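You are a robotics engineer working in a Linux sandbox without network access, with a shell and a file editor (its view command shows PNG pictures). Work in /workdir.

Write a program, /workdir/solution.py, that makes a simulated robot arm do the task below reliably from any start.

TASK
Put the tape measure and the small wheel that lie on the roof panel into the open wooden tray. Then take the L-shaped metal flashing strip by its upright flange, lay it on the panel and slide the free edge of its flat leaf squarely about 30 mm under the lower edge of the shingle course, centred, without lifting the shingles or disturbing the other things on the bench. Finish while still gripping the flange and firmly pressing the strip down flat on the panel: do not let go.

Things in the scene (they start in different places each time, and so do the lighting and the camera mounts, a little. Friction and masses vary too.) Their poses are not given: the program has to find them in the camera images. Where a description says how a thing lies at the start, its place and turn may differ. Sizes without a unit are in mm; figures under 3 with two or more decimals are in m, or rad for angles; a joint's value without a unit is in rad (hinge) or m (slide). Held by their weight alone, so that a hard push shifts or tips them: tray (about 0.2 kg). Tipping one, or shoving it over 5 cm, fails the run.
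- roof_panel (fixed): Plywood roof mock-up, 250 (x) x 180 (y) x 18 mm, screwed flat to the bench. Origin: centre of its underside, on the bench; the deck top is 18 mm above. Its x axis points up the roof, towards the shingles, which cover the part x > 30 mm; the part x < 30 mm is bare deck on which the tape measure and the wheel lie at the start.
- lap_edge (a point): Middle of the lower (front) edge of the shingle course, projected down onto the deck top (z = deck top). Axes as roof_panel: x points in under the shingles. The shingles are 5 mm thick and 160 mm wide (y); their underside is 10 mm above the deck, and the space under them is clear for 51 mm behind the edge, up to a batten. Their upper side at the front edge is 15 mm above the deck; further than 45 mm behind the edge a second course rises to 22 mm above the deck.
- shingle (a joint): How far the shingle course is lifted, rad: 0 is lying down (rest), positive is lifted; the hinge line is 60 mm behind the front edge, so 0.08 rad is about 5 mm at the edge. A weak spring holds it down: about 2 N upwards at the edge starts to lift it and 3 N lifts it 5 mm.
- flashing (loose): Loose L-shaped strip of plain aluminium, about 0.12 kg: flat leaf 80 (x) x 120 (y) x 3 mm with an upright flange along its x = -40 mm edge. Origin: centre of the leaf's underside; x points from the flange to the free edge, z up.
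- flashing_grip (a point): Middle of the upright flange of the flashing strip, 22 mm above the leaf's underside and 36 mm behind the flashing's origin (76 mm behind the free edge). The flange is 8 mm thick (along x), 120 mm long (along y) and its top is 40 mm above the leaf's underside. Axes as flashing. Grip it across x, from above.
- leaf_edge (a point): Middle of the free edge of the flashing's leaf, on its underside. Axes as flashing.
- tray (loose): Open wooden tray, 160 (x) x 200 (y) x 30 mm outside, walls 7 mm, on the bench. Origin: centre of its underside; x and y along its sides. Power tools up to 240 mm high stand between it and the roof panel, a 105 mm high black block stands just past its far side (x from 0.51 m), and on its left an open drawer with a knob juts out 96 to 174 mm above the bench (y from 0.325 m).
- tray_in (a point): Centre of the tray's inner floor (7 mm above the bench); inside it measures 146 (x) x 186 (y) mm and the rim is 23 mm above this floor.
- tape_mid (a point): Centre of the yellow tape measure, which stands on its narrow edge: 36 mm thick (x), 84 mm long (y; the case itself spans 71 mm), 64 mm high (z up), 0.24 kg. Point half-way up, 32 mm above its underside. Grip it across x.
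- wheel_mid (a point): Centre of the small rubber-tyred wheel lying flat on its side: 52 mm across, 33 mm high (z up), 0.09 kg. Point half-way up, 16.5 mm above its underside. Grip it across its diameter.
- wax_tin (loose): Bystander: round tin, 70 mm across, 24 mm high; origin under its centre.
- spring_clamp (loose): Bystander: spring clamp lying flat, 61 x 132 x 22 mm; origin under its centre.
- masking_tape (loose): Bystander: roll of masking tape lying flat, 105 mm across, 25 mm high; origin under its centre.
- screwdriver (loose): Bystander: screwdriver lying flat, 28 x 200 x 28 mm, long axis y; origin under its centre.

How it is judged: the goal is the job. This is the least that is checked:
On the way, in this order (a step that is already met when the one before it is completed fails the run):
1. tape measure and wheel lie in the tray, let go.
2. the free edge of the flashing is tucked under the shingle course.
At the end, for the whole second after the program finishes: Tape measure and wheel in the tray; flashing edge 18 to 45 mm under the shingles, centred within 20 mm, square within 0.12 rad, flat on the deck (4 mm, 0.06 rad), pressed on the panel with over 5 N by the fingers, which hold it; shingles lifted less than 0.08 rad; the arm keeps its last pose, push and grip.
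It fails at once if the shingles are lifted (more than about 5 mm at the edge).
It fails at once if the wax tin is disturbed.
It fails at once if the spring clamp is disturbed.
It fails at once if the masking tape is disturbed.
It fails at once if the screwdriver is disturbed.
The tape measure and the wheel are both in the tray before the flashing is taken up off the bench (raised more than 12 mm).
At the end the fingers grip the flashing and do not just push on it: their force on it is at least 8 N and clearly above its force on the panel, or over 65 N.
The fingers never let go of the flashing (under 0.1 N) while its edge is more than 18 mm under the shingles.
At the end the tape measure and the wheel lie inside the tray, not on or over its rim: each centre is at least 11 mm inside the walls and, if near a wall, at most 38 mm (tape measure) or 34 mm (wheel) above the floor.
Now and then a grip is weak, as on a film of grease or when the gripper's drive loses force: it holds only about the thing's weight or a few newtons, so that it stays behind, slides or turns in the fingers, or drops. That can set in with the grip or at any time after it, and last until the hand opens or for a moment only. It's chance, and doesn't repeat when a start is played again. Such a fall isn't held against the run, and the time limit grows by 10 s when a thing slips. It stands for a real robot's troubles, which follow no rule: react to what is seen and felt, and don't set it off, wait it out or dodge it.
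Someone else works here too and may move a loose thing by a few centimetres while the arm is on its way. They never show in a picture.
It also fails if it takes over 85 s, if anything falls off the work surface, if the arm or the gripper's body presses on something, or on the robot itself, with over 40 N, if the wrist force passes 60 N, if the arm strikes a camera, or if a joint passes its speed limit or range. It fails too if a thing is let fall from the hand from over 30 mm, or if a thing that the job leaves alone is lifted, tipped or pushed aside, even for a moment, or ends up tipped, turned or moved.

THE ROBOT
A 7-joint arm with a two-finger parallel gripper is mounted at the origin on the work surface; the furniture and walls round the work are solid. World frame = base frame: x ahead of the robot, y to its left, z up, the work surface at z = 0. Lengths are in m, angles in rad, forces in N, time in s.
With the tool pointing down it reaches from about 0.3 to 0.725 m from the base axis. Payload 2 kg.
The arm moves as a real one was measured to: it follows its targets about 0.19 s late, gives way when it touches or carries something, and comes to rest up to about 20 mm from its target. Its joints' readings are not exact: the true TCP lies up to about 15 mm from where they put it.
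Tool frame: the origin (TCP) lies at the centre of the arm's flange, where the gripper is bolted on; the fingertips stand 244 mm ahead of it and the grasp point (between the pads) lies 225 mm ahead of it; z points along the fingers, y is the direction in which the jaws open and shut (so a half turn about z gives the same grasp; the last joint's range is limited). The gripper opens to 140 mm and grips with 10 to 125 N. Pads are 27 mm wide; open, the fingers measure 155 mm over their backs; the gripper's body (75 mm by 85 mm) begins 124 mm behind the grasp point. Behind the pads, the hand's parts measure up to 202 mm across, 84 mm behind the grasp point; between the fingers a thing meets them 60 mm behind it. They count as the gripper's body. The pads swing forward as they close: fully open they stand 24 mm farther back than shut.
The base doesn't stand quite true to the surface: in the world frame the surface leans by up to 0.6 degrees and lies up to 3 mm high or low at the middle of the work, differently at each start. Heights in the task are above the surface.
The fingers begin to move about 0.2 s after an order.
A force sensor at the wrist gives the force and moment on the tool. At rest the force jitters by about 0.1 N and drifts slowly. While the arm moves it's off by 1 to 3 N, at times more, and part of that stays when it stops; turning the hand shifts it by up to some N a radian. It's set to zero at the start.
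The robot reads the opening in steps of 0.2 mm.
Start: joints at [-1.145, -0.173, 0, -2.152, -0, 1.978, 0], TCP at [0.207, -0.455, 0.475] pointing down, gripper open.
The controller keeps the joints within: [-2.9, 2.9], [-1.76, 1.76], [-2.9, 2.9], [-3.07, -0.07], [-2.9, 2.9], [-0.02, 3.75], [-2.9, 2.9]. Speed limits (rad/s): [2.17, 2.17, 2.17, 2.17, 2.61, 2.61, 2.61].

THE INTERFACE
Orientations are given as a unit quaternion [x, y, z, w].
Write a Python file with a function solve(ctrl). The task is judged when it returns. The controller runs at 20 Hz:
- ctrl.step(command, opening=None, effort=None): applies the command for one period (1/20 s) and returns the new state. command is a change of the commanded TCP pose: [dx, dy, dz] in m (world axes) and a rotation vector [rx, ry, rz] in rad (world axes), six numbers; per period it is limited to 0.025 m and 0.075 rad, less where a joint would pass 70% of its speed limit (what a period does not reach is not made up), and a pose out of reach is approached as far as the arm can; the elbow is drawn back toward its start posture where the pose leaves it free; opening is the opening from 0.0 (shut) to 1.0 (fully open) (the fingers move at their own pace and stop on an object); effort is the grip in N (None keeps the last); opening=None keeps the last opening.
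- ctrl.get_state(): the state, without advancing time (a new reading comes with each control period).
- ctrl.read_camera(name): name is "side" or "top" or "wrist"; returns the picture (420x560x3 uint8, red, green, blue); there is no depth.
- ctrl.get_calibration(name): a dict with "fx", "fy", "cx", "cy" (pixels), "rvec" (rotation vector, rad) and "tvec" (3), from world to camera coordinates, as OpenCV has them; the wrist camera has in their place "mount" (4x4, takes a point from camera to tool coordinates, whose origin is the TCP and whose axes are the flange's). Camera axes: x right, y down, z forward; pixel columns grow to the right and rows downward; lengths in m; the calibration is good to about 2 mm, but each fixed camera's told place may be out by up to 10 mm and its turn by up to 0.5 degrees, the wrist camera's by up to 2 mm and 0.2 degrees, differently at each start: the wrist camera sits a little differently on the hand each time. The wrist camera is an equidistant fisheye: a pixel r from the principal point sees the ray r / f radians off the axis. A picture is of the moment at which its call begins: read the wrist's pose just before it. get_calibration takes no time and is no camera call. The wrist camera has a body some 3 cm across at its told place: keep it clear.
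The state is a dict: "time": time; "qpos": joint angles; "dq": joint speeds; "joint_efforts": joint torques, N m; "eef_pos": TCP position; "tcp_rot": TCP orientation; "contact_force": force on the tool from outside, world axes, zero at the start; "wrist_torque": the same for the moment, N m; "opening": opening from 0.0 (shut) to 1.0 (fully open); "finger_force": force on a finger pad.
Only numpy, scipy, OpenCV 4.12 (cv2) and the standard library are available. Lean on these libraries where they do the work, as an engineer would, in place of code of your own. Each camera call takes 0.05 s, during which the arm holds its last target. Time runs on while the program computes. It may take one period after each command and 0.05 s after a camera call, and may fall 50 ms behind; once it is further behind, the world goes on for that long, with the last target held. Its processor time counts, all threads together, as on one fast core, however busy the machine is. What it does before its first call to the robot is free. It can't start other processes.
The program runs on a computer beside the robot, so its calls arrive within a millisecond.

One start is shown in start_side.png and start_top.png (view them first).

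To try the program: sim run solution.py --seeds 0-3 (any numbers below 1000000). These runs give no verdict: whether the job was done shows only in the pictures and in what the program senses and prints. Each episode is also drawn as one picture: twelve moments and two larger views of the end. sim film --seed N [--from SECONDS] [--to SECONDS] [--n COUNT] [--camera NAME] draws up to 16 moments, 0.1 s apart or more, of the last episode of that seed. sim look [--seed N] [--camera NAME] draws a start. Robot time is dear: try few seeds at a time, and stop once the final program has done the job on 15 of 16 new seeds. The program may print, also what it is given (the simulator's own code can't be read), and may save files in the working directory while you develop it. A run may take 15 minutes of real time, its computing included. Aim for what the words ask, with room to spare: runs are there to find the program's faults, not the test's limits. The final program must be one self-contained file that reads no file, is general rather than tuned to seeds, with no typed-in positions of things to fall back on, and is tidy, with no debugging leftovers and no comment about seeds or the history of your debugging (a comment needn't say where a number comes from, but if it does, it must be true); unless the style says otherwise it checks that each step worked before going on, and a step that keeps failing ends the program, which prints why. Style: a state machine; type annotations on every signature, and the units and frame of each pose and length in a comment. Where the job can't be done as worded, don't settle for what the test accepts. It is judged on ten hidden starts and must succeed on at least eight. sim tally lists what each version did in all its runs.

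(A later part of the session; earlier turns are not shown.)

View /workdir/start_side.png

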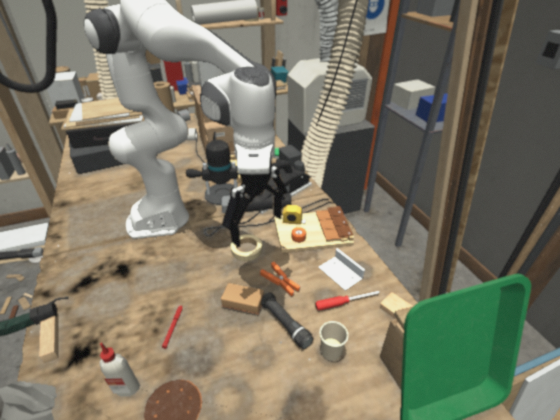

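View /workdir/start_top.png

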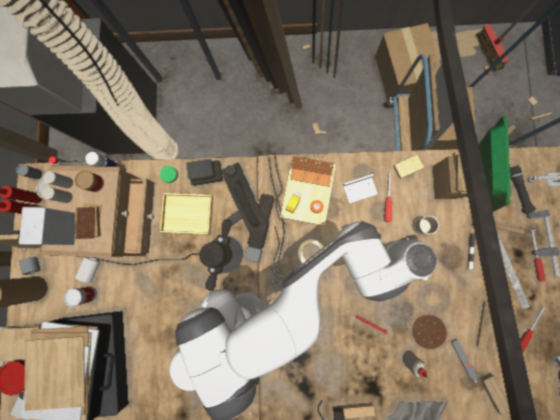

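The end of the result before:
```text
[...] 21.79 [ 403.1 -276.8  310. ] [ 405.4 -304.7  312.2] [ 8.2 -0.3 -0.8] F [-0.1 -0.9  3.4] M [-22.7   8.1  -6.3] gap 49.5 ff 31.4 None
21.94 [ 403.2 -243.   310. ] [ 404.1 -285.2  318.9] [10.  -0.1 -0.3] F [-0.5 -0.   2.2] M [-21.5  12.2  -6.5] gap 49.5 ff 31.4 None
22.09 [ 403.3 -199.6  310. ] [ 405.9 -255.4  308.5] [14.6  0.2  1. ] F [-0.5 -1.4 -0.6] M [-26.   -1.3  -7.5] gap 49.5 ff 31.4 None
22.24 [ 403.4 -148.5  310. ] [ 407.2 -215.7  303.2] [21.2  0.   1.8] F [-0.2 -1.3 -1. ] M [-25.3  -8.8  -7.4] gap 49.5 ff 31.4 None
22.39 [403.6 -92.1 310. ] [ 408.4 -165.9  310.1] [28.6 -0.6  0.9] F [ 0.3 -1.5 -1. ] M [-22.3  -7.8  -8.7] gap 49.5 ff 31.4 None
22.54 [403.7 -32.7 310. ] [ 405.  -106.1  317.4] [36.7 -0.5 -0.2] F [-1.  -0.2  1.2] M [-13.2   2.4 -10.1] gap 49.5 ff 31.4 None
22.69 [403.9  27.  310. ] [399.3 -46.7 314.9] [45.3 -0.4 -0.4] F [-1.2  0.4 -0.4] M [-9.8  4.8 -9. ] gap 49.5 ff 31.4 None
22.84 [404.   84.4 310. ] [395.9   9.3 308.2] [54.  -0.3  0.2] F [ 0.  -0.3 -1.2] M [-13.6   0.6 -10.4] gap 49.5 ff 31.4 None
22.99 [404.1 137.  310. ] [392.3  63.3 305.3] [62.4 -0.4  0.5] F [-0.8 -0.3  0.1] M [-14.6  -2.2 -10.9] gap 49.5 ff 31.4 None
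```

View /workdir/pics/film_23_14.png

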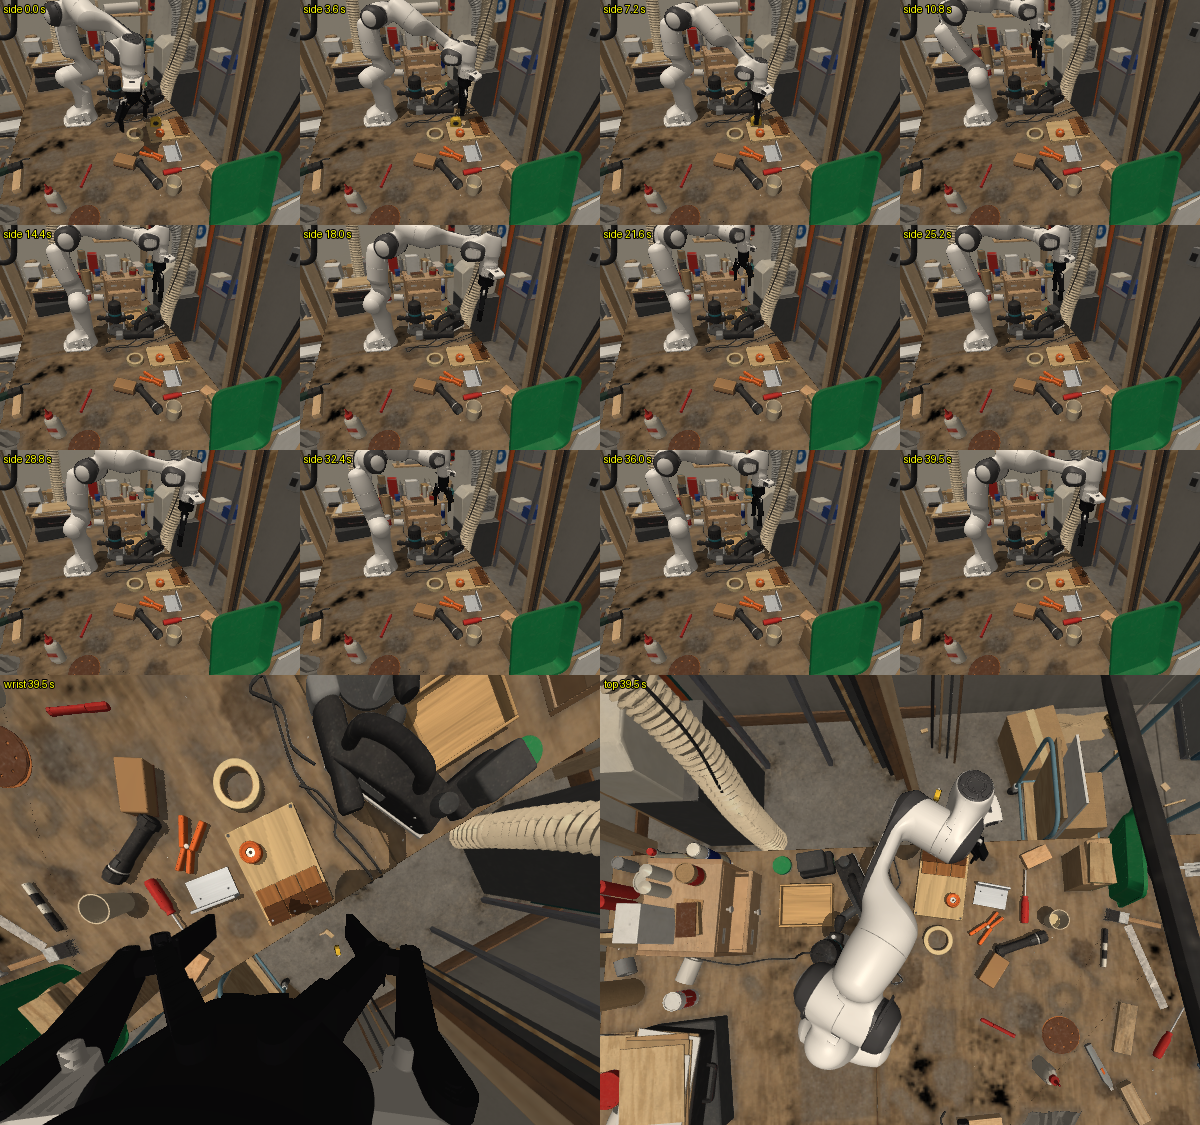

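```bash
cd /workdir; python3 - <<'E'
s=open('part_job.py').read()
head=s[:s.index('# ----------------------------------------------------------------------------------------- job')]
def rep(a,b):
    global head
    assert head.count(a)==1,(head.count(a),a)
    head=head.replace(a,b)
def between(a,b,new):
    global head
    i=head.index(a); j=head.index(b,i); head=head[:i]+new+head[j:]
between('PERIOD = 0.05','class Setback','''PERIOD = 0.05                    # s
GRASP_POINT = np.array([0.0, 0.0, 0.225])       # m, tool frame
TIP = 0.019                      # m, tool z: from the grasp point on to the fingertips
STROKE = 0.140                   # m, tool y: full opening
PAD_GIVE = 0.002                 # m, tool y: a firm grip reads this much narrower than the thing
WRIST_RANGE = 2.6                # rad that the hand may be turned from the arm's own direction
FLIP = np.diag([1.0, -1.0, -1.0])               # tool axes in the world, pointing down at yaw 0
GAIN, INTEGRAL_GAIN = 0.5, 2.7   # outer loop; 1 and 1/s
PUSH_GAIN = 0.0024               # m/s along world z for each N of push missing
CREEP = 0.025                    # m/s, world z: speed at which things are set down
TOUCH_FORCE, LANDING_FORCE, CRASH_FORCE = 7.0, 5.5, 20.0        # N


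''')
rep('''    return (displacement([0, 0, 0, target[4], target[5], 0]) @ make_pose([0, 0, 0], target[3]))[:3, :3] @ FLIP''',
'''    tilt = displacement([0, 0, 0, target[4], target[5], 0])
    return (tilt @ make_pose([0, 0, 0], target[3]))[:3, :3] @ FLIP''')
rep('''def azimuth(''','''def lifted(target: Array, rise: float) -> Array:
    """A target (see Arm) moved up by `rise` (m, world z)."""
    return target + [0.0, 0.0, rise, 0.0, 0.0, 0.0]


def aligned(a: Array, b: Array, distance: float = 0.012) -> bool:
    """Whether two targets (see Arm) share their yaw and, within `distance` (m), their world x and y."""
    return bool(np.linalg.norm((a - b)[:2]) < distance and abs(a[3] - b[3]) < 0.18)


def azimuth(''')
between('    def tick','    def wait','''    def tick(self, target: Array, push: Optional[float] = None) -> None:
        """Follow a target for one period; with `push` (N) its height yields to that downward force."""
        target = target.copy()
        expected = np.mean(list(self.recent)[:5], axis=0)           # the arm follows 0.2 s late
        tool = self.tool
        error = np.r_[expected[:3] - transform(tool, GRASP_POINT),
                      Rotation.from_matrix(hand_rotation(expected) @ tool[:3, :3].T).as_rotvec()]
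        if push is not None:
            error[2] = self.error[2]
            climb = np.clip(PUSH_GAIN * (self.force[2] - push), -0.02, 0.04)        # m/s, world z
            target[2] = self.target[2] + climb * PERIOD
        self.integral += INTEGRAL_GAIN * PERIOD * error * [1, 1, push is None, 1, 1, 1]
        correction = self.integral + GAIN * error
        rotation = Rotation.from_rotvec(correction[3:]).as_matrix() @ hand_rotation(target)
        shift = target[:3] + correction[:3] - rotation @ GRASP_POINT - self.commanded[:3, 3]
        turn = Rotation.from_matrix(rotation @ self.commanded[:3, :3].T).as_rotvec()
        # The controller takes at most 0.025 m and 0.075 rad in a period.
        excess = max(1.0, np.linalg.norm(shift) / 0.0245, np.linalg.norm(turn) / 0.074)
        command = np.r_[shift, turn] / excess
        self.state = self.ctrl.step(command, self.gap / STROKE, self.effort)
        self.commanded[:3, 3] += command[:3]
        self.commanded[:3, :3] = Rotation.from_rotvec(command[3:]).as_matrix() @ self.commanded[:3, :3]
        self.target, self.error = target, error
        self.recent.append(target)
        self.readings.append(self.state)
        force = self.force + self.zero                              # N, world
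        if push is None and np.linalg.norm(force) > CRASH_FORCE and force @ (target - self.here)[:3] < 0:
            self.halt()
            self.integral[:3] += 0.0005 * force                     # m for each N: ease off
            raise Setback("the hand ran into something")

    def halt(self) -> None:
        """Make the hand's present position the target."""
        self.target = np.r_[self.here[:3], self.target[3:]]
        self.recent.extend([self.target] * 7)
        self.error = np.zeros(6)

    def move(self, *goals: Array, speed: float = 0.4, until: Optional[Callable[[], bool]] = None,
             push: Optional[float] = None) -> bool:
        """Go through targets, rounding the corners, at up to `speed` (m/s); `push` (N) as in `tick`.

        Stops and returns False as soon as `until` holds.
        """
        start = self.target
        legs = np.diff([start, *goals], axis=0)
        lengths = np.linalg.norm(legs[:, :3], axis=1)               # m
        turns = np.linalg.norm(legs[:, 3:], axis=1)                 # rad
        # Each leg is half a cosine, as long (s) as its speed and its acceleration need.
        spans = np.max([np.pi / 2 * lengths / speed, np.sqrt(4.0 * lengths), np.pi / 2 * turns / 1.35,
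                        np.sqrt(turns), np.full(len(legs), PERIOD)], axis=0)
        overlaps = np.minimum(0.3, np.minimum(spans[:-1], spans[1:]) / 3)
        begins = np.r_[0.0, np.cumsum(spans[:-1] - overlaps)]
        for now in np.arange(PERIOD, begins[-1] + spans[-1] + PERIOD, PERIOD):
            progress = (1 - np.cos(np.pi * np.clip((now - begins) / spans, 0, 1))) / 2
            self.tick(start + progress @ legs, push)
            if until is not None and until():
                return False
        return True

''')
rep('"""Hold the target; return False as soon as `until` holds."""','"""Hold the target, with `push` (N) as in `tick`; return False as soon as `until` holds."""')
rep("self.zero[2] > 7.0","self.zero[2] > TOUCH_FORCE")
between('    def set_down','    def set_gap','''    def set_down(self, z: float, doubt: float) -> bool:
        """Lower a held thing, which should land at `z` (m, world) or up to `doubt` (m) higher.

        True if it has landed: the wrist feels it and the hand no longer sinks.
        """
        if self.target[2] > z + doubt:
            self.move(self.raised(z + doubt), speed=0.2)
        landed = False
        while not landed and self.target[2] > z - 0.025:            # m: no surface lies that low
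            self.tick(lifted(self.target, -CREEP * PERIOD))
            sunk = self.readings[0]["eef_pos"][2] - self.state["eef_pos"][2]        # m, in two periods
            landed = self.force[2] > LANDING_FORCE and abs(sunk) < CREEP * PERIOD
        self.halt()
        return landed

''')
rep("if abs(self.opening - before) < 0.0005:","if abs(self.opening - before) < 0.0005:                 # m")
job='''# ----------------------------------------------------------------------------------------- job

WORK_CENTRE = np.array([0.42, -0.15, 0.0])      # m, world: middle of the bench that is searched
WORK_REACH = (0.22, 0.50)                       # m, world x and y either side of that
DRAWER_Y, BLOCK_X = 0.325, 0.51  # m, world: where the furniture beside the tray begins
REACH = (0.27, 0.77)             # m from the base's axis within which a fallen item is fetched
CRUISE_Z = 0.31                  # m, world: grasp point when a held item clears the power tools
CRUISE_REACH = 0.64              # m from the base's axis that the hand reaches at that height
NEARBY = 0.06                    # m, world x and y: how far a thing is sought from its last place
APPROACH_MARGIN = 0.035          # m, tool y: the fingers come down this much wider than a thing
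RELEASE_MARGIN = 0.020           # m, tool y: and open this much wider in the tray
OFF_CENTRE = 0.015               # m, tool x: farthest that a thing's middle may be from the pads'
ITEM_GRIP, STRIP_GRIP = 60.0, 90.0              # N
ITEM_TRIAL, STRIP_TRIAL = 0.035, 0.022          # m, world z: lift after which the grip is checked
FLANGE_WIDTH = 0.008             # m, strip x
STRIP_GRASP = np.array([FLANGE_X, 0.0, 0.028])  # m, strip frame: fingertips just clear of the leaf
STRIP_CARRY = 0.052              # m above the deck: the leaf clears the shingles
STRIP_HOVER = 0.028              # m above the deck: where the strip is checked before it is laid
# Places of the leaf's edge, m along panel x from the lap: at the end, when laid, and when let go.
TUCKED, LAID, PARKED = 0.030, -0.022, -0.045
NOSE_DOWN = 0.012                # rad: the free edge leads on the deck, away from the shingles
DRAW_PUSH, SLIDE_PUSH, FINAL_PUSH = 3.0, 5.0, 14.0              # N, down on the deck
JAM_FORCE = 15.0                 # N, along the deck
IN_HAND = np.array([0.002, 0.01, 0.01, 0.2, 0.01, 0.02])        # as ANY_POSE, between the pads
MAX_SETBACKS = 5                 # in any one state


class State(Enum):
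    """The steps of the job; each is carried out by the method of Job that has its name."""
    SURVEY = auto()
    NEXT_ITEM = auto()
    SEEK_ITEM = auto()
    GRASP_ITEM = auto()
    CARRY_ITEM = auto()
    PLACE_ITEM = auto()
    SEEK_STRIP = auto()
    GRASP_STRIP = auto()
    CARRY_STRIP = auto()
    LAY_STRIP = auto()
    TUCK_STRIP = auto()
    PRESS_STRIP = auto()
    REGRIP_STRIP = auto()
    DONE = auto()


class Job:
    """The state machine.  Each state's method returns the next state or raises a Setback."""

    def __init__(self, ctrl: Any) -> None:
        self.arm = Arm(ctrl)
        self.top: View                          # top picture of the start
        self.tools: Array                       # its pixels that show the power tools
        self.top_shift = np.zeros(3)            # m, world: a place by the wrist camera less by the top one
        self.panel = np.eye(4)                  # pose, world
        self.tray = np.eye(4)                   # pose, world
        self.strip = np.eye(4)                  # pose, world
        self.items: dict[str, Fit] = {}         # where each was last seen
        self.item = ""                          # the one being moved
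        self.bad_yaws: list[float] = []         # rad, world: at which the fingers were kept from it
        self.held = np.eye(4)                   # pose of the held thing, tool frame
        self.held_width = 0.0                   # m between the pads when it was gripped
        self.gripped_at = self.arm.target       # target (see Arm) at which it was gripped

    def run(self) -> None:
        """Step through the states until the job is done or a state keeps failing."""
        state = State.SURVEY
        setbacks = dict.fromkeys(State, 0)
        while state is not State.DONE:
            try:
                state = getattr(self, state.name.lower())()
            except Setback as setback:
                print(f"{self.arm.state['time']:.1f} s, {state.name}: {setback}")
                setbacks[state] += 1
                if setbacks[state] >= MAX_SETBACKS:
                    print(f"Giving up: {state.name} keeps failing ({setback}).")
                    return
                state = setback.state or state
        print(f"Done at {self.arm.state['time']:.1f} s.")

    # ---- what is known of the scene

    @property
    def bench_z(self) -> float:
        """Height of the bench, m, world."""
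        return self.panel[2, 3]

    def support_height(self, position: Array) -> float:
        """Height (m above the bench) of deck, shingles or tray floor under a world position (m)."""
        x, y, _ = transform(np.linalg.inv(self.panel), position)
        if abs(x) < PANEL_HALF[0] and abs(y) < PANEL_HALF[1]:
            return DECK_Z if x < LAP_X else SHINGLE_Z
        return TRAY_FLOOR_Z if self.tray_margin(position) > 0 else 0.0

    def support(self, position: Array) -> Array:
        """The point (m, world) on which a thing at a world position (m) would rest."""
        return np.array([*position[:2], self.bench_z + self.support_height(position)])

    def tray_margin(self, position: Array) -> float:
        """How far (m) a world position (m) lies inside the tray's walls."""
        return (TRAY_INSIDE - np.abs(transform(np.linalg.inv(self.tray), position)[:2])).min()

    def in_tray(self, name: str) -> bool:
        """Whether an item was last seen on the tray's floor, its centre 0.014 m inside the walls."""
        position = self.items[name].pose[:3, 3]
        return self.tray_margin(position) > 0.014 and position[2] < self.bench_z + TRAY_RIM_Z

    def others_at_tray(self) -> list[str]:
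        """The items, but for the one being moved, that were last seen in the tray or next to it."""
        return [name for name, fit in self.items.items()
                if name != self.item and self.tray_margin(fit.pose[:3, 3]) > -NEARBY]

    def obstacle_height(self, point: Array) -> float:
        """Rough height (m above the bench) of what stands at a world point (m), but for the item."""
        slack = 0.004                           # m, world x and y
        for name, fit in self.items.items():
            local = np.abs(transform(np.linalg.inv(fit.pose), point)[:2]) - slack
            if name != self.item and (2 * local < [fit.model.width, fit.model.length]).all():
                return fit.pose[2, 3] + 2 * fit.model.height - self.bench_z
        if -TRAY_WALL - slack < self.tray_margin(point) < slack:
            return TRAY_RIM_Z
        height = max(self.support_height(point + [dx, dy, 0]) for dx, dy in product((-slack, slack), repeat=2))
        if height > 0:
            return height
        tall = 0.16                             # m above the bench: taken for any tool or furniture
        pixel = self.top.project(np.array([*(point - self.top_shift)[:2], tall / 2]))
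        row, column = np.clip(pixel[::-1].astype(int), 0, np.array(self.tools.shape) - 1)
        return tall if self.tools[row, column] or point[1] > DRAWER_Y else 0.0

    # ---- looking and feeling

    def see_panel(self, view: View, freedom: Array) -> None:
        """Update the panel's pose from a wrist picture; `freedom` as ANY_POSE."""
        fit = view.refine(PANEL, self.panel, freedom)
        if not fit.good(0.5):
            raise Setback("the panel is not seen")
        self.panel = fit.pose

    def see_tray(self, view: View) -> bool:
        """Update the tray's pose from a wrist picture, if it is seen."""
        fit = view.find(TRAY, np.array([*self.tray[:2, 3], self.bench_z]), (NEARBY, NEARBY), ON_SUPPORT,
                        heading(self.tray) + np.linspace(-0.36, 0.36, 9))
        if fit.good(0.4):
            self.tray = fit.pose
        return fit.good(0.4)

    def see_item(self, view: View, name: str) -> bool:
        """Update an item's pose from a wrist picture, if it is seen near where it last was."""
        perch = 0.022                           # m, world z: any higher, it lies on something unknown
        last = self.items[name].pose[:3, 3]
        centres = [self.support(last)] + ([last] if last[2] > self.support(last)[2] + perch else [])
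        fit = max((view.find(model, centre, (NEARBY, NEARBY), ANY_HEIGHT)
                   for model in ITEMS[name] for centre in centres), key=Fit.merit)
        if not fit.good():
            return False
        under = self.support(fit.pose[:3, 3])
        if fit.pose[2, 3] < under[2] + perch:
            fit = view.refine(fit.model, make_pose(under, heading(fit.pose)), ON_SUPPORT)
        self.items[name] = fit
        return True

    def see_others(self, view: View) -> None:
        """Update from a wrist picture the items that were put in the tray before."""
        for name in self.others_at_tray():
            self.see_item(view, name)

    def see_strip(self, view: View, reach: float) -> bool:
        """Update the strip's pose from a wrist picture, if it is within `reach` (m) of the last."""
        rough = view.find(STRIP, self.support(self.strip[:3, 3]), (reach, reach), ON_SUPPORT).pose
        flat = make_pose(self.support(rough[:3, 3]))                # world: lying as the panel does
        flat[:3, :3] = self.panel[:3, :3]
        starts = [flat @ make_pose([0, 0, 0], heading(rough) - heading(flat) + turn) for turn in (0.0, np.pi)]
        far = (12, 8, 5, 3, 3)                                      # pixels
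        # Which side the flange is on shows best with the height held; then the height is freed.
        fit = max((view.refine(STRIP, pose, ON_SUPPORT, far) for pose in starts), key=Fit.merit)
        fit = view.refine(STRIP, fit.pose, ANY_HEIGHT)
        if fit.quality < 0.88 or abs(fit.pose[2, 3] - flat[2, 3]) > 0.014:         # m, world z
            # After a fall it may lean on something (m and rad, strip frame), but not sink in the bench.
            leaning = [view.refine(STRIP, pose @ displacement([0, 0, 0.01, roll, pitch, 0]), ANY_POSE, far)
                       for pose in starts for roll, pitch in ((0.2, 0), (-0.2, 0), (0, 0.25), (0, -0.25))]
            better = [other for other in leaning if other.quality > fit.quality + 0.05
                      and transform(other.pose, LEAF)[:, 2].min() > self.bench_z - 0.008]
            fit = max(better, key=Fit.merit, default=fit)
        if fit.good():
            self.strip = fit.pose
        return fit.good()

    def see_held(self, view: View, model: Model) -> Optional[Array]:
        """Pose of the held thing in the tool frame, or None if it is not about where it was."""
        fit = view.refine(model, view.tool @ self.held, IN_HAND)
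        return np.linalg.inv(view.tool) @ fit.pose if fit.good(0.55, 0.15) else None

    def slipped(self, view: View, model: Model) -> bool:
        """Whether the grip is weak, or the held thing has slid or turned between the pads."""
        held = self.see_held(view, model)
        if held is None or self.weak():
            return True
        change = np.linalg.inv(self.held) @ held
        shift, turn = (0.004, 0.06) if model is STRIP else (0.006, 0.2)         # m and rad, own frame
        return bool(np.linalg.norm(change[:3, 3]) > shift or lean(change) > turn)

    def dropped(self) -> bool:
        """Whether the fingers have closed past the held thing."""
        return self.arm.opening < self.held_width / 2

    def weak(self) -> bool:
        """Whether the held thing is gone or the fingers have lost force."""
        return self.dropped() or self.arm.squeeze < 0.75 * self.arm.effort

    # ---- moving and gripping

    def travel(self, goal: Array, until: Optional[Callable[[], bool]] = None) -> bool:
        """Go to a target (see Arm), at cruising height where the power tools may be in the way."""
        arm = self.arm
        start = arm.target
        near = np.linalg.norm((goal - start)[:2]) < 0.08            # m, world x and y
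        if not near and max(start[1], goal[1]) > self.panel[1, 3] + PANEL_HALF[1]:
            over = np.r_[goal[:2] * min(1.0, CRUISE_REACH / np.linalg.norm(goal[:2])), CRUISE_Z, goal[3:]]
            return arm.move(arm.raised(CRUISE_Z), over, goal, until=until)
        if start[2] > goal[2] > self.bench_z + 0.12:                # m: the fingers pass over any item
            return arm.move(goal, until=until)
        z = max(start[2], goal[2])
        return arm.move(arm.raised(z), np.r_[goal[:2], z, goal[3:]], goal, until=until)

    def reach_down(self, goal: Array, speed: float, shortfall: float) -> bool:
        """Take the open fingers down to a target (see Arm) at up to `speed` (m/s).

        If they are stopped over `shortfall` (m, world z) above it, go back up and return False.
        """
        arm = self.arm
        hover = arm.target
        arm.tare()
        arm.move(np.r_[goal[:2], hover[2] - 0.012, goal[3:]])       # m, world z: sink while lining up
        if arm.descend(goal[2], speed):
            if arm.target[2] > goal[2] + shortfall:
                arm.move(arm.raised(hover[2]))
                return False
            arm.move(lifted(arm.target, 0.005))                     # m, world z: off what was touched
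        return True

    def grip(self, effort: float, width: float, tolerance: float) -> bool:
        """Close with `effort` (N); True if something `width` +- `tolerance` (m) across is firmly held."""
        arm = self.arm
        arm.effort = effort
        arm.set_gap(0.0)
        self.gripped_at, self.held_width = arm.target, width - PAD_GIVE
        arm.wait(0.4, lambda: not self.weak())
        if abs(arm.opening - self.held_width) > tolerance or self.weak():
            return False
        self.held_width = arm.opening
        return True

    def let_go(self, margin: float = APPROACH_MARGIN) -> None:
        """Open `margin` (m) wider than the held thing."""
        self.arm.set_gap(min(self.held_width + margin, STROKE))

    # ---- states: tape measure and wheel

    def survey(self) -> State:
        """Find everything in the top picture, then measure the panel from close by."""
        arm = self.arm
        self.top = top = arm.look("top")
        red, _, blue = cv2.split(top.image)
        dark_grey = (red < 0.7 * np.percentile(red, 70)) & (red < 1.45 * blue)
        self.tools = cv2.morphologyEx(np.uint8(dark_grey), cv2.MORPH_OPEN, np.ones((5, 5)))
        panel = top.search(PANEL, WORK_CENTRE, WORK_REACH)[0]
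        deck = transform(panel.pose, [(LAP_X - PANEL_HALF[0]) / 2, 0.0, DECK_Z])    # m, world
        beyond = (panel.pose[1, 3] + 0.25, DRAWER_Y)                # m, world y: past the power tools
        found = {"roof panel": panel,
                 "tray": top.search(TRAY, np.array([WORK_CENTRE[0], np.mean(beyond), 0.0]),
                                    (WORK_REACH[0], np.ptp(beyond) / 2))[0],
                 "flashing": top.search(STRIP, WORK_CENTRE, WORK_REACH, np.arange(0, np.pi, YAW_STEP))[0],
                 **{name: top.search(models[0], deck, PANEL_HALF + 0.02)[0] for name, models in ITEMS.items()}}
        for name, fit in found.items():
            if fit.quality < 0.2:
                raise Setback(f"the {name} is not in the top picture")
        lap = transform(panel.pose, [LAP_X, 0.0, 0.24])             # m, world: high over the lap
        arm.move(upright(lap, wrap(heading(panel.pose), np.pi)))
        arm.wait(0.3)
        view = arm.look()
        self.panel = view.find(PANEL, panel.pose[:3, 3], (NEARBY, NEARBY), ANY_HEIGHT,
                               heading(panel.pose) + np.linspace(-0.15, 0.15, 5)).pose
        self.see_panel(view, ANY_POSE * [1, 1, 1, 0.2, 0.2, 1])
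        self.top_shift = self.panel[:3, 3] - panel.pose[:3, 3]
        shift = make_pose(self.top_shift)
        tray = found["tray"].pose
        self.tray = shift @ make_pose(tray[:3, 3], wrap(heading(tray), np.pi))
        self.strip = shift @ found["flashing"].pose
        for name in ITEMS:
            self.items[name] = replace(found[name], pose=shift @ found[name].pose)
            self.see_item(view, name)
        return State.NEXT_ITEM

    def next_item(self) -> State:
        """Choose an item that is not yet in the tray, or go on to the strip."""
        for name in ITEMS:
            if not self.in_tray(name):
                self.item, self.bad_yaws = name, []
                return State.GRASP_ITEM
        self.item = ""
        return State.SEEK_STRIP

    def seek_item(self) -> State:
        """Look for a lost item from above: from here, then over the tray, the tools and the panel."""
        arm = self.arm
        arm.move(arm.raised(CRUISE_Z))
        arm.gap = STROKE
        arm.wait(0.8)
        ends = self.tray[:3, 3], self.panel[:3, 3]                  # m, world
        spots = sorted([*ends, np.mean(ends, axis=0)], key=lambda spot: np.linalg.norm(spot - arm.target[:3]))
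        for spot in [None, *spots]:
            if spot is not None:
                # 0.05 m farther out in world x, so that the fingers hide less of the bench.
                arm.move(upright([spot[0] + 0.05, spot[1], CRUISE_Z], azimuth(spot)))
                arm.wait(0.3)
            view = arm.look()
            self.see_tray(view)
            for height in (0.01, 0.10):                             # m over the bench: low, or on a tool
                centre = np.array([WORK_CENTRE[0], arm.target[1], self.bench_z + height])
                fit = max((view.find(model, centre, (0.25, 0.3), ANY_HEIGHT, np.arange(0, np.pi, 2 * YAW_STEP))
                           for model in ITEMS[self.item]), key=Fit.merit)
                if fit.good(0.65, 0.5):
                    self.items[self.item] = fit
                    self.see_item(view, self.item)
                    return State.NEXT_ITEM
        raise Setback(f"the {self.item} is nowhere to be seen")

    def clashes(self, fit: Fit, grasp: Array) -> int:
        """How many points of the hand would run into something at a target (see Arm) for an item."""
        side, jaws, _ = hand_rotation(grasp).T
        # The hand's underside, m: out from the item along the jaws, and up from the fingertips.
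        profile = ((0.012, 0.0), (0.026, 0.0), (0.045, 0.06), (0.065, 0.09))
        tips = grasp[2] - TIP - self.bench_z                        # m above the bench
        return sum(self.obstacle_height(grasp[:3] + sign * (fit.model.width / 2 + out) * jaws + across * side)
                   > tips + up for sign in (-1, 1) for across in (-0.015, 0.015) for out, up in profile)

    def item_grasp(self) -> tuple[Array, bool]:
        """Target (see Arm) to grip the item with the most room for the hand, and if that is tight."""
        seen = self.items[self.item]
        x, y, z = seen.pose[:3, 3]                                  # m, world
        if not REACH[0] < np.hypot(x, y) < REACH[1]:
            raise Setback(f"the {self.item} lies out of the arm's reach", State.SEEK_ITEM)
        base = azimuth([x, y])
        z += TIP + (0.012 if seen.model.height > 0.02 else 0.008)   # m: fingertips clear of the support
        fits = [seen]
        if seen.model.symmetry and seen.model.width > 0.8 * seen.model.length:     # squat: grip either way
            fits.append(replace(seen, model=seen.model.turned(), pose=seen.pose @ make_pose([0, 0, 0], np.pi / 2)))
        options = []
        for fit in fits:
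            step = np.pi if fit.model.symmetry else np.pi / 8
            first = wrap(heading(fit.pose) + np.pi / 2 - base, step) if fit.model.symmetry else 0.0
            turns = first + step * np.arange(-5, 6)                 # rad from the arm's own direction
            for turn in turns[np.abs(turns) < 2.0]:
                grasp = upright([x, y, z], base + turn)
                clashes = self.clashes(fit, grasp)
                tried = sum(abs(wrap(grasp[3] - bad, np.pi)) < 0.3 for bad in self.bad_yaws)
                cost = clashes + 4 * tried + 0.3 * abs(grasp[3] - self.arm.target[3])
                options.append((cost, fit, grasp, clashes))
        _, self.items[self.item], grasp, clashes = min(options, key=lambda option: option[0])
        return grasp, clashes > 0 or self.support_height(grasp[:3]) != DECK_Z

    def grasp_item(self) -> State:
        """Line up over the item until it is seen between the fingers, go down and grip it."""
        arm, name = self.arm, self.item
        goal, tight = self.item_grasp()
        for _ in range(5):
            model = self.items[name].model
            arm.gap = model.width + APPROACH_MARGIN
            hover = lifted(goal, 0.12 if tight else 2 * model.height + 0.02)        # m, world z
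            self.travel(hover)
            arm.settle()
            if not self.see_item(arm.look(), name):
                raise Setback(f"the {name} is not where it was", State.SEEK_ITEM)
            if self.in_tray(name):
                return State.NEXT_ITEM
            goal, tight = self.item_grasp()
            if aligned(goal, hover) and model.width == self.items[name].model.width:
                break
        else:
            raise Setback(f"the {name} keeps moving")
        model = self.items[name].model
        if not self.reach_down(goal, 0.07 if tight else 0.11, model.height):        # m/s
            self.bad_yaws.append(goal[3])
            raise Setback(f"the fingers were stopped above the {name}")
        if self.grip(ITEM_GRIP, model.width, 0.009):                                # m
            # The pads have centred and squared it.
            view = arm.look()
            x, _, z = transform(np.linalg.inv(view.tool), self.items[name].pose[:3, 3])     # m, tool frame
            yaw = heading(self.items[name].pose)
            yaw += wrap(heading(view.tool) - np.pi / 2 - yaw, np.pi)
            self.held = np.linalg.inv(view.tool) @ make_pose(transform(view.tool, [x, 0.0, z]), yaw)
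            held = self.see_held(view, model)
            if held is not None and abs(held[0, 3]) < OFF_CENTRE:
                self.held = held
                return State.CARRY_ITEM
        self.let_go()
        raise Setback(f"no firm, central grip on the {name}")

    def tray_slot(self) -> Array:
        """Target (see Arm) at which the held item stands in the tray with the most room around it."""
        model = self.items[self.item].model
        others = [self.items[name] for name in self.others_at_tray()]
        # Places to choose from and the one liked best, m, tray frame.
        spots = np.array(list(product(np.arange(-0.05, 0.051, 0.005), np.arange(-0.07, 0.071, 0.005))))
        liked = np.array([0.0, 0.03 if others else -0.03])
        world = transform(self.tray, np.c_[spots, np.full(len(spots), TRAY_FLOOR_Z)])
        options = []
        for turn, order in ((0.0, [0, 1]), (np.pi / 2, [1, 0])):
            # Half sizes (m, tray x and y) of the item with the opened fingers, and of the hand above.
            low = np.array([model.length / 2 + 0.008, model.width / 2 + 0.020])[order]
            high = np.array([0.045, model.width / 2 + 0.062])[order]
            room = np.minimum((TRAY_INSIDE - np.abs(spots) - low).min(1),
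                              ([BLOCK_X, DRAWER_Y] - world[:, :2] - high).min(1))
            for other in others:
                corners = transform(np.linalg.inv(self.tray) @ other.pose, other.model.parts[0][0])[:, :2]
                apart = np.maximum(corners.min(0) - spots, spots - corners.max(0)) - low
                room = np.minimum(room, apart.max(1))
            yaw = heading(self.tray) + turn
            score = (np.minimum(room, 0.02) - 0.05 * np.linalg.norm(spots - liked, axis=1)
                     - 0.002 * abs(yaw - self.arm.target[3]))       # m; 0.02 m of room is enough
            options.append((score.max(), int(score.argmax()), yaw))
        _, index, yaw = max(options)
        goal = upright(world[index], yaw)
        corners = (transform(self.held, model.parts[0][0]) - GRASP_POINT) @ hand_rotation(goal).T
        goal[:3] -= [*(corners.min(0) + corners.max(0))[:2] / 2, corners[:, 2].min()]
        return goal

    def carry_item(self) -> State:
        """Lift the item and take it over the tray; put it back if the grip fails early on."""
        arm, name, start = self.arm, self.item, self.gripped_at

        def trouble() -> bool:
            return self.dropped() or (self.weak() and np.linalg.norm((arm.target - start)[:2]) < NEARBY)

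        if arm.move(lifted(start, ITEM_TRIAL), until=self.weak):
            arm.wait(0.2)
            if not self.slipped(arm.look(), self.items[name].model):
                slot = self.tray_slot()
                if self.travel(np.r_[slot[:2], 0.25, slot[3:]], trouble):           # m, world z
                    return State.PLACE_ITEM
        if not self.dropped():
            arm.move(np.r_[start[:2], arm.target[2], start[3:]],
                     np.r_[start[:2], min(arm.target[2], start[2] + ITEM_TRIAL), start[3:]],
                     speed=0.3, until=self.dropped)
        if not self.dropped():
            arm.set_down(start[2], ITEM_TRIAL)
        fell = arm.here[2] > start[2] + 2 * ITEM_TRIAL
        self.let_go()
        raise Setback(f"the {name} {'fell' if fell else 'slipped'}", State.SEEK_ITEM if fell else State.GRASP_ITEM)

    def place_item(self) -> State:
        """Measure the tray, set the item down in it, let go and check where everything lies."""
        arm, name = self.arm, self.item
        model = self.items[name].model
        fell = Setback(f"the {name} fell over the tray", State.SEEK_ITEM)
        for _ in range(5):
            if not arm.wait(0.2, self.dropped):
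                raise fell
            view = arm.look()
            held = self.see_held(view, model)
            doubt = 0.045 if held is None else 0.008                # m that it may hang lower than thought
            self.held = self.held if held is None else held
            view = view.without(model.parts, view.tool @ self.held)
            if not self.see_tray(view):
                arm.move(arm.raised(CRUISE_Z))
                raise Setback("the tray is not seen")
            self.see_others(view)
            slot = self.tray_slot()
            hover = lifted(slot, 0.04 + doubt)                      # m, world z: the item clears the rim
            if aligned(hover, arm.target) and arm.target[2] < hover[2] + 0.02:
                break
            arm.move(np.r_[hover[:2], max(arm.target[2] - 0.05, hover[2]), hover[3:]], hover, until=self.dropped)
        else:
            raise Setback("the tray keeps moving")
        arm.tare()
        if arm.move(lifted(hover, -0.006), until=self.dropped):     # m, world z: sink while lining up
            arm.set_down(slot[2], doubt)
        if self.dropped():
            raise fell
        if arm.here[2] > slot[2] + doubt + 0.009:                   # m, world z
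            arm.move(hover)
            raise Setback(f"the {name} met something above the tray's floor")
        placed = arm.tool @ self.held
        self.items[name] = Fit(model, make_pose(self.support(placed[:3, 3]), heading(placed)), 1.0, 1.0)
        self.let_go(RELEASE_MARGIN)
        arm.move(lifted(arm.target, 0.15))                          # m, world z
        view = arm.look()
        self.see_tray(view)
        self.see_others(view)
        if not self.see_item(view, name):
            raise Setback(f"the {name} is not seen in the tray", State.SEEK_ITEM)
        if not self.in_tray(name):
            raise Setback(f"the {name} is not well inside the tray", State.NEXT_ITEM)
        return State.NEXT_ITEM

    # ---- states: flashing strip

    def seek_strip(self) -> State:
        """Measure the strip from above, and which side its flange is on."""
        arm = self.arm
        position = self.strip[:2, 3]                                # m, world
        base = azimuth(position)
        yaw = base + wrap(heading(self.strip) + np.pi / 2 - base, np.pi)
        if np.linalg.norm(arm.target[:2] - position) < 2 * NEARBY:
            yaw = arm.target[3]
        arm.gap = STROKE / 2
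        # 0.17 m above the bench and 0.03 m along tool x, so that the fingers hide little of it.
        ahead = position + 0.03 * np.array([np.cos(yaw), np.sin(yaw)])
        self.travel(upright([*ahead, self.bench_z + 0.17], yaw))
        arm.wait(0.3)
        view = arm.look()
        if not (self.see_strip(view, NEARBY) or self.see_strip(view, 3 * NEARBY)):
            raise Setback("the strip is not seen")
        return State.GRASP_STRIP

    def strip_grasp(self) -> Array:
        """Target (see Arm) to grip the flange, with the leaf on the tool's +y side if the wrist allows."""
        pads = self.strip @ make_pose(STRIP_GRASP, np.pi / 2)       # world: tool axes at the grasp point
        pads[:3, :3] = pads[:3, :3] @ FLIP
        base = azimuth(self.strip[:3, 3])
        goal = hand_target(pads @ make_pose(-GRASP_POINT), base)
        if abs(goal[3] - base) > WRIST_RANGE:
            goal[3] = base + wrap(goal[3] + np.pi - base)
        return goal

    def grasp_strip(self) -> State:
        """Line up over the flange until it is seen between the fingers, go down and grip it."""
        arm = self.arm
        goal = self.strip_grasp()
        arm.gap = FLANGE_WIDTH + APPROACH_MARGIN
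        for _ in range(5):
            hover = lifted(goal, 0.055)                             # m, world z: fingers clear the flange
            self.travel(hover)
            arm.settle()
            if not self.see_strip(arm.look(), NEARBY):
                raise Setback("the strip is not where it was", State.SEEK_STRIP)
            goal = self.strip_grasp()
            if aligned(goal, hover):
                break
        else:
            raise Setback("the strip keeps moving")
        if not self.reach_down(goal, 0.08, 0.015):                  # m/s and m
            raise Setback("the fingers were stopped above the flange")
        arm.settle(0.002, 0.4)                                      # m and s
        if self.grip(STRIP_GRIP, FLANGE_WIDTH, 0.0035):             # m
            # The pads have centred and squared the flange; its other freedoms are as they were seen.
            view = arm.look()
            seen = np.linalg.inv(view.tool) @ self.strip            # tool frame
            x, _, z = transform(seen, STRIP_GRASP)                  # m, tool frame
            side = np.sign(seen[1, 0])
            roll = np.arctan2(side * seen[0, 2], -seen[2, 2])
            flange = make_pose([x, 0.0, z], side * np.pi / 2) @ displacement([0, 0, 0, np.pi + roll, 0, 0])
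            fit = view.refine(STRIP, view.tool @ flange @ make_pose(-STRIP_GRASP),
                              IN_HAND * [1, 1, 0.3, 0.02, 0.3, 1])
            self.held = np.linalg.inv(view.tool) @ fit.pose
            if fit.good(0.6, 0.15) and abs(self.held[0, 3]) < OFF_CENTRE:
                return State.CARRY_STRIP
        self.let_go()
        raise Setback("no firm, central grip on the flange")

    def strip_target(self, depth: float, height: float, pitch: float = NOSE_DOWN) -> Array:
        """Target (see Arm) with the leaf's edge `depth` past the lap and `height` over the deck (m).

        The strip is square and centred, its edge down by `pitch` (rad).
        """
        edge = self.panel @ displacement([LAP_X + depth, 0.0, DECK_Z + height, 0.0, pitch, 0.0])
        tool = edge @ make_pose([-LEAF_X, 0.0, 0.0]) @ np.linalg.inv(self.held)
        return hand_target(tool, azimuth(self.panel[:3, 3]))

    def release_strip(self) -> None:
        """Open the hand from a strip that is set down or has fallen."""
        self.strip = self.arm.tool @ self.held
        self.let_go()

    def carry_strip(self) -> State:
        """Lift the strip, make sure that it comes along, and turn it over the bare deck."""
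        arm, start = self.arm, self.gripped_at
        # A leaf that has come to lie at the shingles' edge is drawn back first, so as not to lift them.
        leaf = transform(np.linalg.inv(self.panel) @ self.strip, LEAF)              # m, panel frame
        under = leaf[(np.abs(leaf[:, 1]) < PANEL_HALF[1]) & (np.abs(leaf[:, 2] - DECK_Z) < 0.010), 0]
        excess = under.max(initial=-np.inf) - (LAP_X + LAID / 2)                    # m, panel x
        if excess > 0:
            start = start - np.r_[(excess - LAID / 2) * self.panel[:3, 0], 0, 0, 0]
            arm.move(start, speed=0.06)                                             # m/s
            arm.wait(0.3)
        firm = arm.move(lifted(start, STRIP_TRIAL), until=self.weak) and arm.wait(0.2)
        if not firm or self.slipped(arm.look(), STRIP):
            if not self.dropped():
                arm.set_down(start[2], STRIP_TRIAL)
            self.release_strip()
            raise Setback("the strip slipped while being lifted", State.GRASP_STRIP)
        way = [self.strip_target(LAID, STRIP_HOVER)]
        if not aligned(way[0], arm.target, 0.04):                                   # m
            over = self.strip_target(LAID, STRIP_CARRY)
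            way = [arm.raised(max(over[2], arm.target[2])), over, *way]
        if not arm.move(*way, until=self.dropped):
            self.release_strip()
            raise Setback("the strip fell on the way", State.SEEK_STRIP)
        return State.LAY_STRIP

    def measure_strip(self) -> Array:
        """Pose of the held leaf's edge in the lap's frame; a setback if the strip has slipped."""
        view = self.arm.look()
        strip = view.tool @ self.held                               # pose, world
        if self.slipped(view.without(PANEL.parts[1:], self.panel), STRIP):
            raise Setback("the strip has slipped", State.REGRIP_STRIP)
        self.see_panel(view.without(STRIP.parts, strip), ANY_POSE * [1, 1, 0.5, 0.05, 0.05, 1])
        lap = self.panel @ make_pose([LAP_X, 0.0, DECK_Z])          # pose, world
        return np.linalg.inv(lap) @ strip @ make_pose([LEAF_X, 0.0, 0.0])

    def lay_strip(self) -> State:
        """Set the strip down on the deck, square to the lap and short of it."""
        arm = self.arm
        doubt = 0.010                                               # m, in the deck's height
        arm.settle()
        self.measure_strip()
        arm.tare()
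        arm.move(self.strip_target(LAID, doubt), speed=0.06)        # m/s
        if not arm.set_down(self.strip_target(LAID, 0.0)[2], doubt):
            raise Setback("the deck was not felt", State.REGRIP_STRIP)
        arm.wait(0.4, push=SLIDE_PUSH)
        return State.TUCK_STRIP

    def tuck_strip(self) -> State:
        """Slide the leaf along the deck and under the shingles."""
        arm = self.arm

        def blocked() -> bool:
            return self.weak() or np.linalg.norm(arm.force[:2]) > JAM_FORCE

        for _ in range(4):
            edge = self.measure_strip()
            depth, aside, height = edge[:3, 3]                      # m, lap's frame
            if height > 0.006:
                raise Setback("the leaf's edge is not on the deck", State.REGRIP_STRIP)
            if abs(depth - TUCKED) < 0.004 and abs(aside) < 0.006 and abs(heading(edge)) < 0.04:
                return State.PRESS_STRIP
            if not (arm.move(self.strip_target(TUCKED, 0.0), speed=0.05, until=blocked, push=SLIDE_PUSH)
                    and arm.wait(0.5, blocked, SLIDE_PUSH)):
                raise Setback("the grip weakened" if self.weak() else "the strip jammed", State.REGRIP_STRIP)
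        raise Setback("the strip does not reach its place", State.REGRIP_STRIP)

    def press_strip(self) -> State:
        """Press the strip flat, and check place, grip and push."""
        arm = self.arm
        arm.move(self.strip_target(TUCKED, 0.0, NOSE_DOWN / 2), push=FINAL_PUSH)
        arm.wait(1.3, self.weak, FINAL_PUSH)
        edge = self.measure_strip()
        depth, aside, _ = edge[:3, 3]                               # m, lap's frame
        arm.wait(PERIOD, push=FINAL_PUSH)
        grip = arm.state["finger_force"]                            # N
        if grip < 0.8 * STRIP_GRIP:
            raise Setback("the grip gave way under the push", State.REGRIP_STRIP)
        if abs(depth - TUCKED) > 0.007 or abs(aside) > 0.010 or abs(heading(edge)) > 0.06:
            raise Setback("the strip moved under the push", State.TUCK_STRIP)
        if lean(edge) > 0.04:                                       # rad
            raise Setback("the strip does not lie flat", State.REGRIP_STRIP)
        if arm.force[2] < 0.75 * FINAL_PUSH:
            raise Setback("the push is too light")
        print(f"Edge {depth * 1e3:.0f} mm under the shingles, {abs(aside) * 1e3:.0f} mm off centre, "
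              f"{abs(heading(edge)):.3f} rad off square, {lean(edge):.3f} rad off flat; "
              f"push {arm.force[2]:.0f} N, grip {grip:.0f} N.")
        return State.DONE

    def regrip_strip(self) -> State:
        """Draw the strip clear of the shingles and set it down, so that the hand may open."""
        arm = self.arm
        parked = self.strip_target(PARKED, 0.0)
        if arm.here[2] < parked[2] + STRIP_HOVER / 2:
            arm.move(parked, speed=0.08, push=DRAW_PUSH)            # m/s
            arm.wait(0.3, push=DRAW_PUSH)
            if not aligned(arm.here, parked, LAID - PARKED):
                raise Setback("the strip is stuck under the shingles")
            arm.halt()
        elif not self.dropped():
            arm.halt()
            arm.move(np.r_[parked[:2], arm.target[2], parked[3:]])
            arm.set_down(parked[2], STRIP_HOVER)
        self.release_strip()
        return State.GRASP_STRIP


def solve(ctrl: Any) -> None:
    """Do the job with the robot's controller."""
    Job(ctrl).run()
'''
open('part_job.py','w').write(head+job)
head=open('part_vision.py').read()
rep("from dataclasses import dataclass","from dataclasses import dataclass, replace")
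between("DECK_Z = 0.018","# -------------------------------------------------------------------------------------- vision",'''PANEL_HALF = np.array([0.125, 0.090])           # m, panel frame: half sizes in x and y
DECK_Z, SHINGLE_Z = 0.018, 0.035                # m, panel frame: top of the deck and of the shingles
LAP_X = 0.030                                   # m, panel frame: front edge of the shingles
PANEL = Model(((box((-0.125, 0.125), (-0.090, 0.090), (DECK_Z,)), "bright"),
               (box((LAP_X, 0.080), (-0.080, 0.080), (0.028, 0.033)), "red"),
               (box((0.075, 0.125), (-0.082, 0.082), (0.035, 0.040)), "red")), 0.025, 2 * np.pi)
TRAY_INSIDE = np.array([0.073, 0.093])          # m, tray frame: half sizes in x and y
TRAY_WALL = 0.007                               # m, tray frame: thickness
TRAY_FLOOR_Z, TRAY_RIM_Z = 0.007, 0.030         # m, tray frame
TRAY = Model(((box((-0.080, 0.080), (-0.100, 0.100), (TRAY_RIM_Z,)), "bright"),
              (box((-0.073, 0.073), (-0.093, 0.093), (TRAY_RIM_Z,)), "shade"),
              (box((-0.073, 0.073), (-0.093, 0.093), (TRAY_FLOOR_Z,)), "lit")), TRAY_RIM_Z, np.pi)
LEAF_X, FLANGE_X = 0.040, -0.036                # m, strip frame: free edge, and middle of the flange
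LEAF = box((-0.040, LEAF_X), (-0.060, 0.060), (0.0, 0.003))         # m, strip frame
FLANGE = box((-0.040, -0.032), (-0.060, 0.060), (0.0, 0.040))       # m, strip frame
STRIP = Model(((LEAF, "grey"), (FLANGE, "grey")), 0.003, 2 * np.pi)

''')
rep("model.symmetry + 1e-6, 0.13)","model.symmetry + 1e-6, YAW_STEP)")
rep("# How far a fit may","YAW_STEP = 0.13                  # rad between the turns at which a model is searched for\n# How far a fit may")
rep('''flange's frame, and a pose is a 4x4 matrix that takes a thing's own frame to the frame named.''','''frame of the arm's flange, and a pose is a 4x4 matrix that takes a thing's own frame to the frame
named.  The lap is the middle of the shingles' front edge, on the deck, with the panel's axes.''')
rep("pad = int((size + 0.06) / cell)","pad = int((size + 0.06) / cell)             # cells; 0.06 m more for tall parts seen aslant")
open('part_vision.py','w').write(head)
E
sh mk.sh; awk 'length>120' solution.py; wc -l solution.py
python3 - <<'E'
from solution import *
# the rewritten in-hand start pose must equal the seen pose when that is already square
for side in (1,-1):
    A=make_pose([.003,0,.225],side*np.pi/2)@displacement([0,0,0,np.pi+.05,0,0])@make_pose(-STRIP_GRASP)
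    print(np.sign(A[1,0]),np.arctan2(np.sign(A[1,0])*A[0,2],-A[2,2]))
E
```

```text
1243 solution.py
1.0 -0.049999999999999704
-1.0 -0.049999999999999704
```

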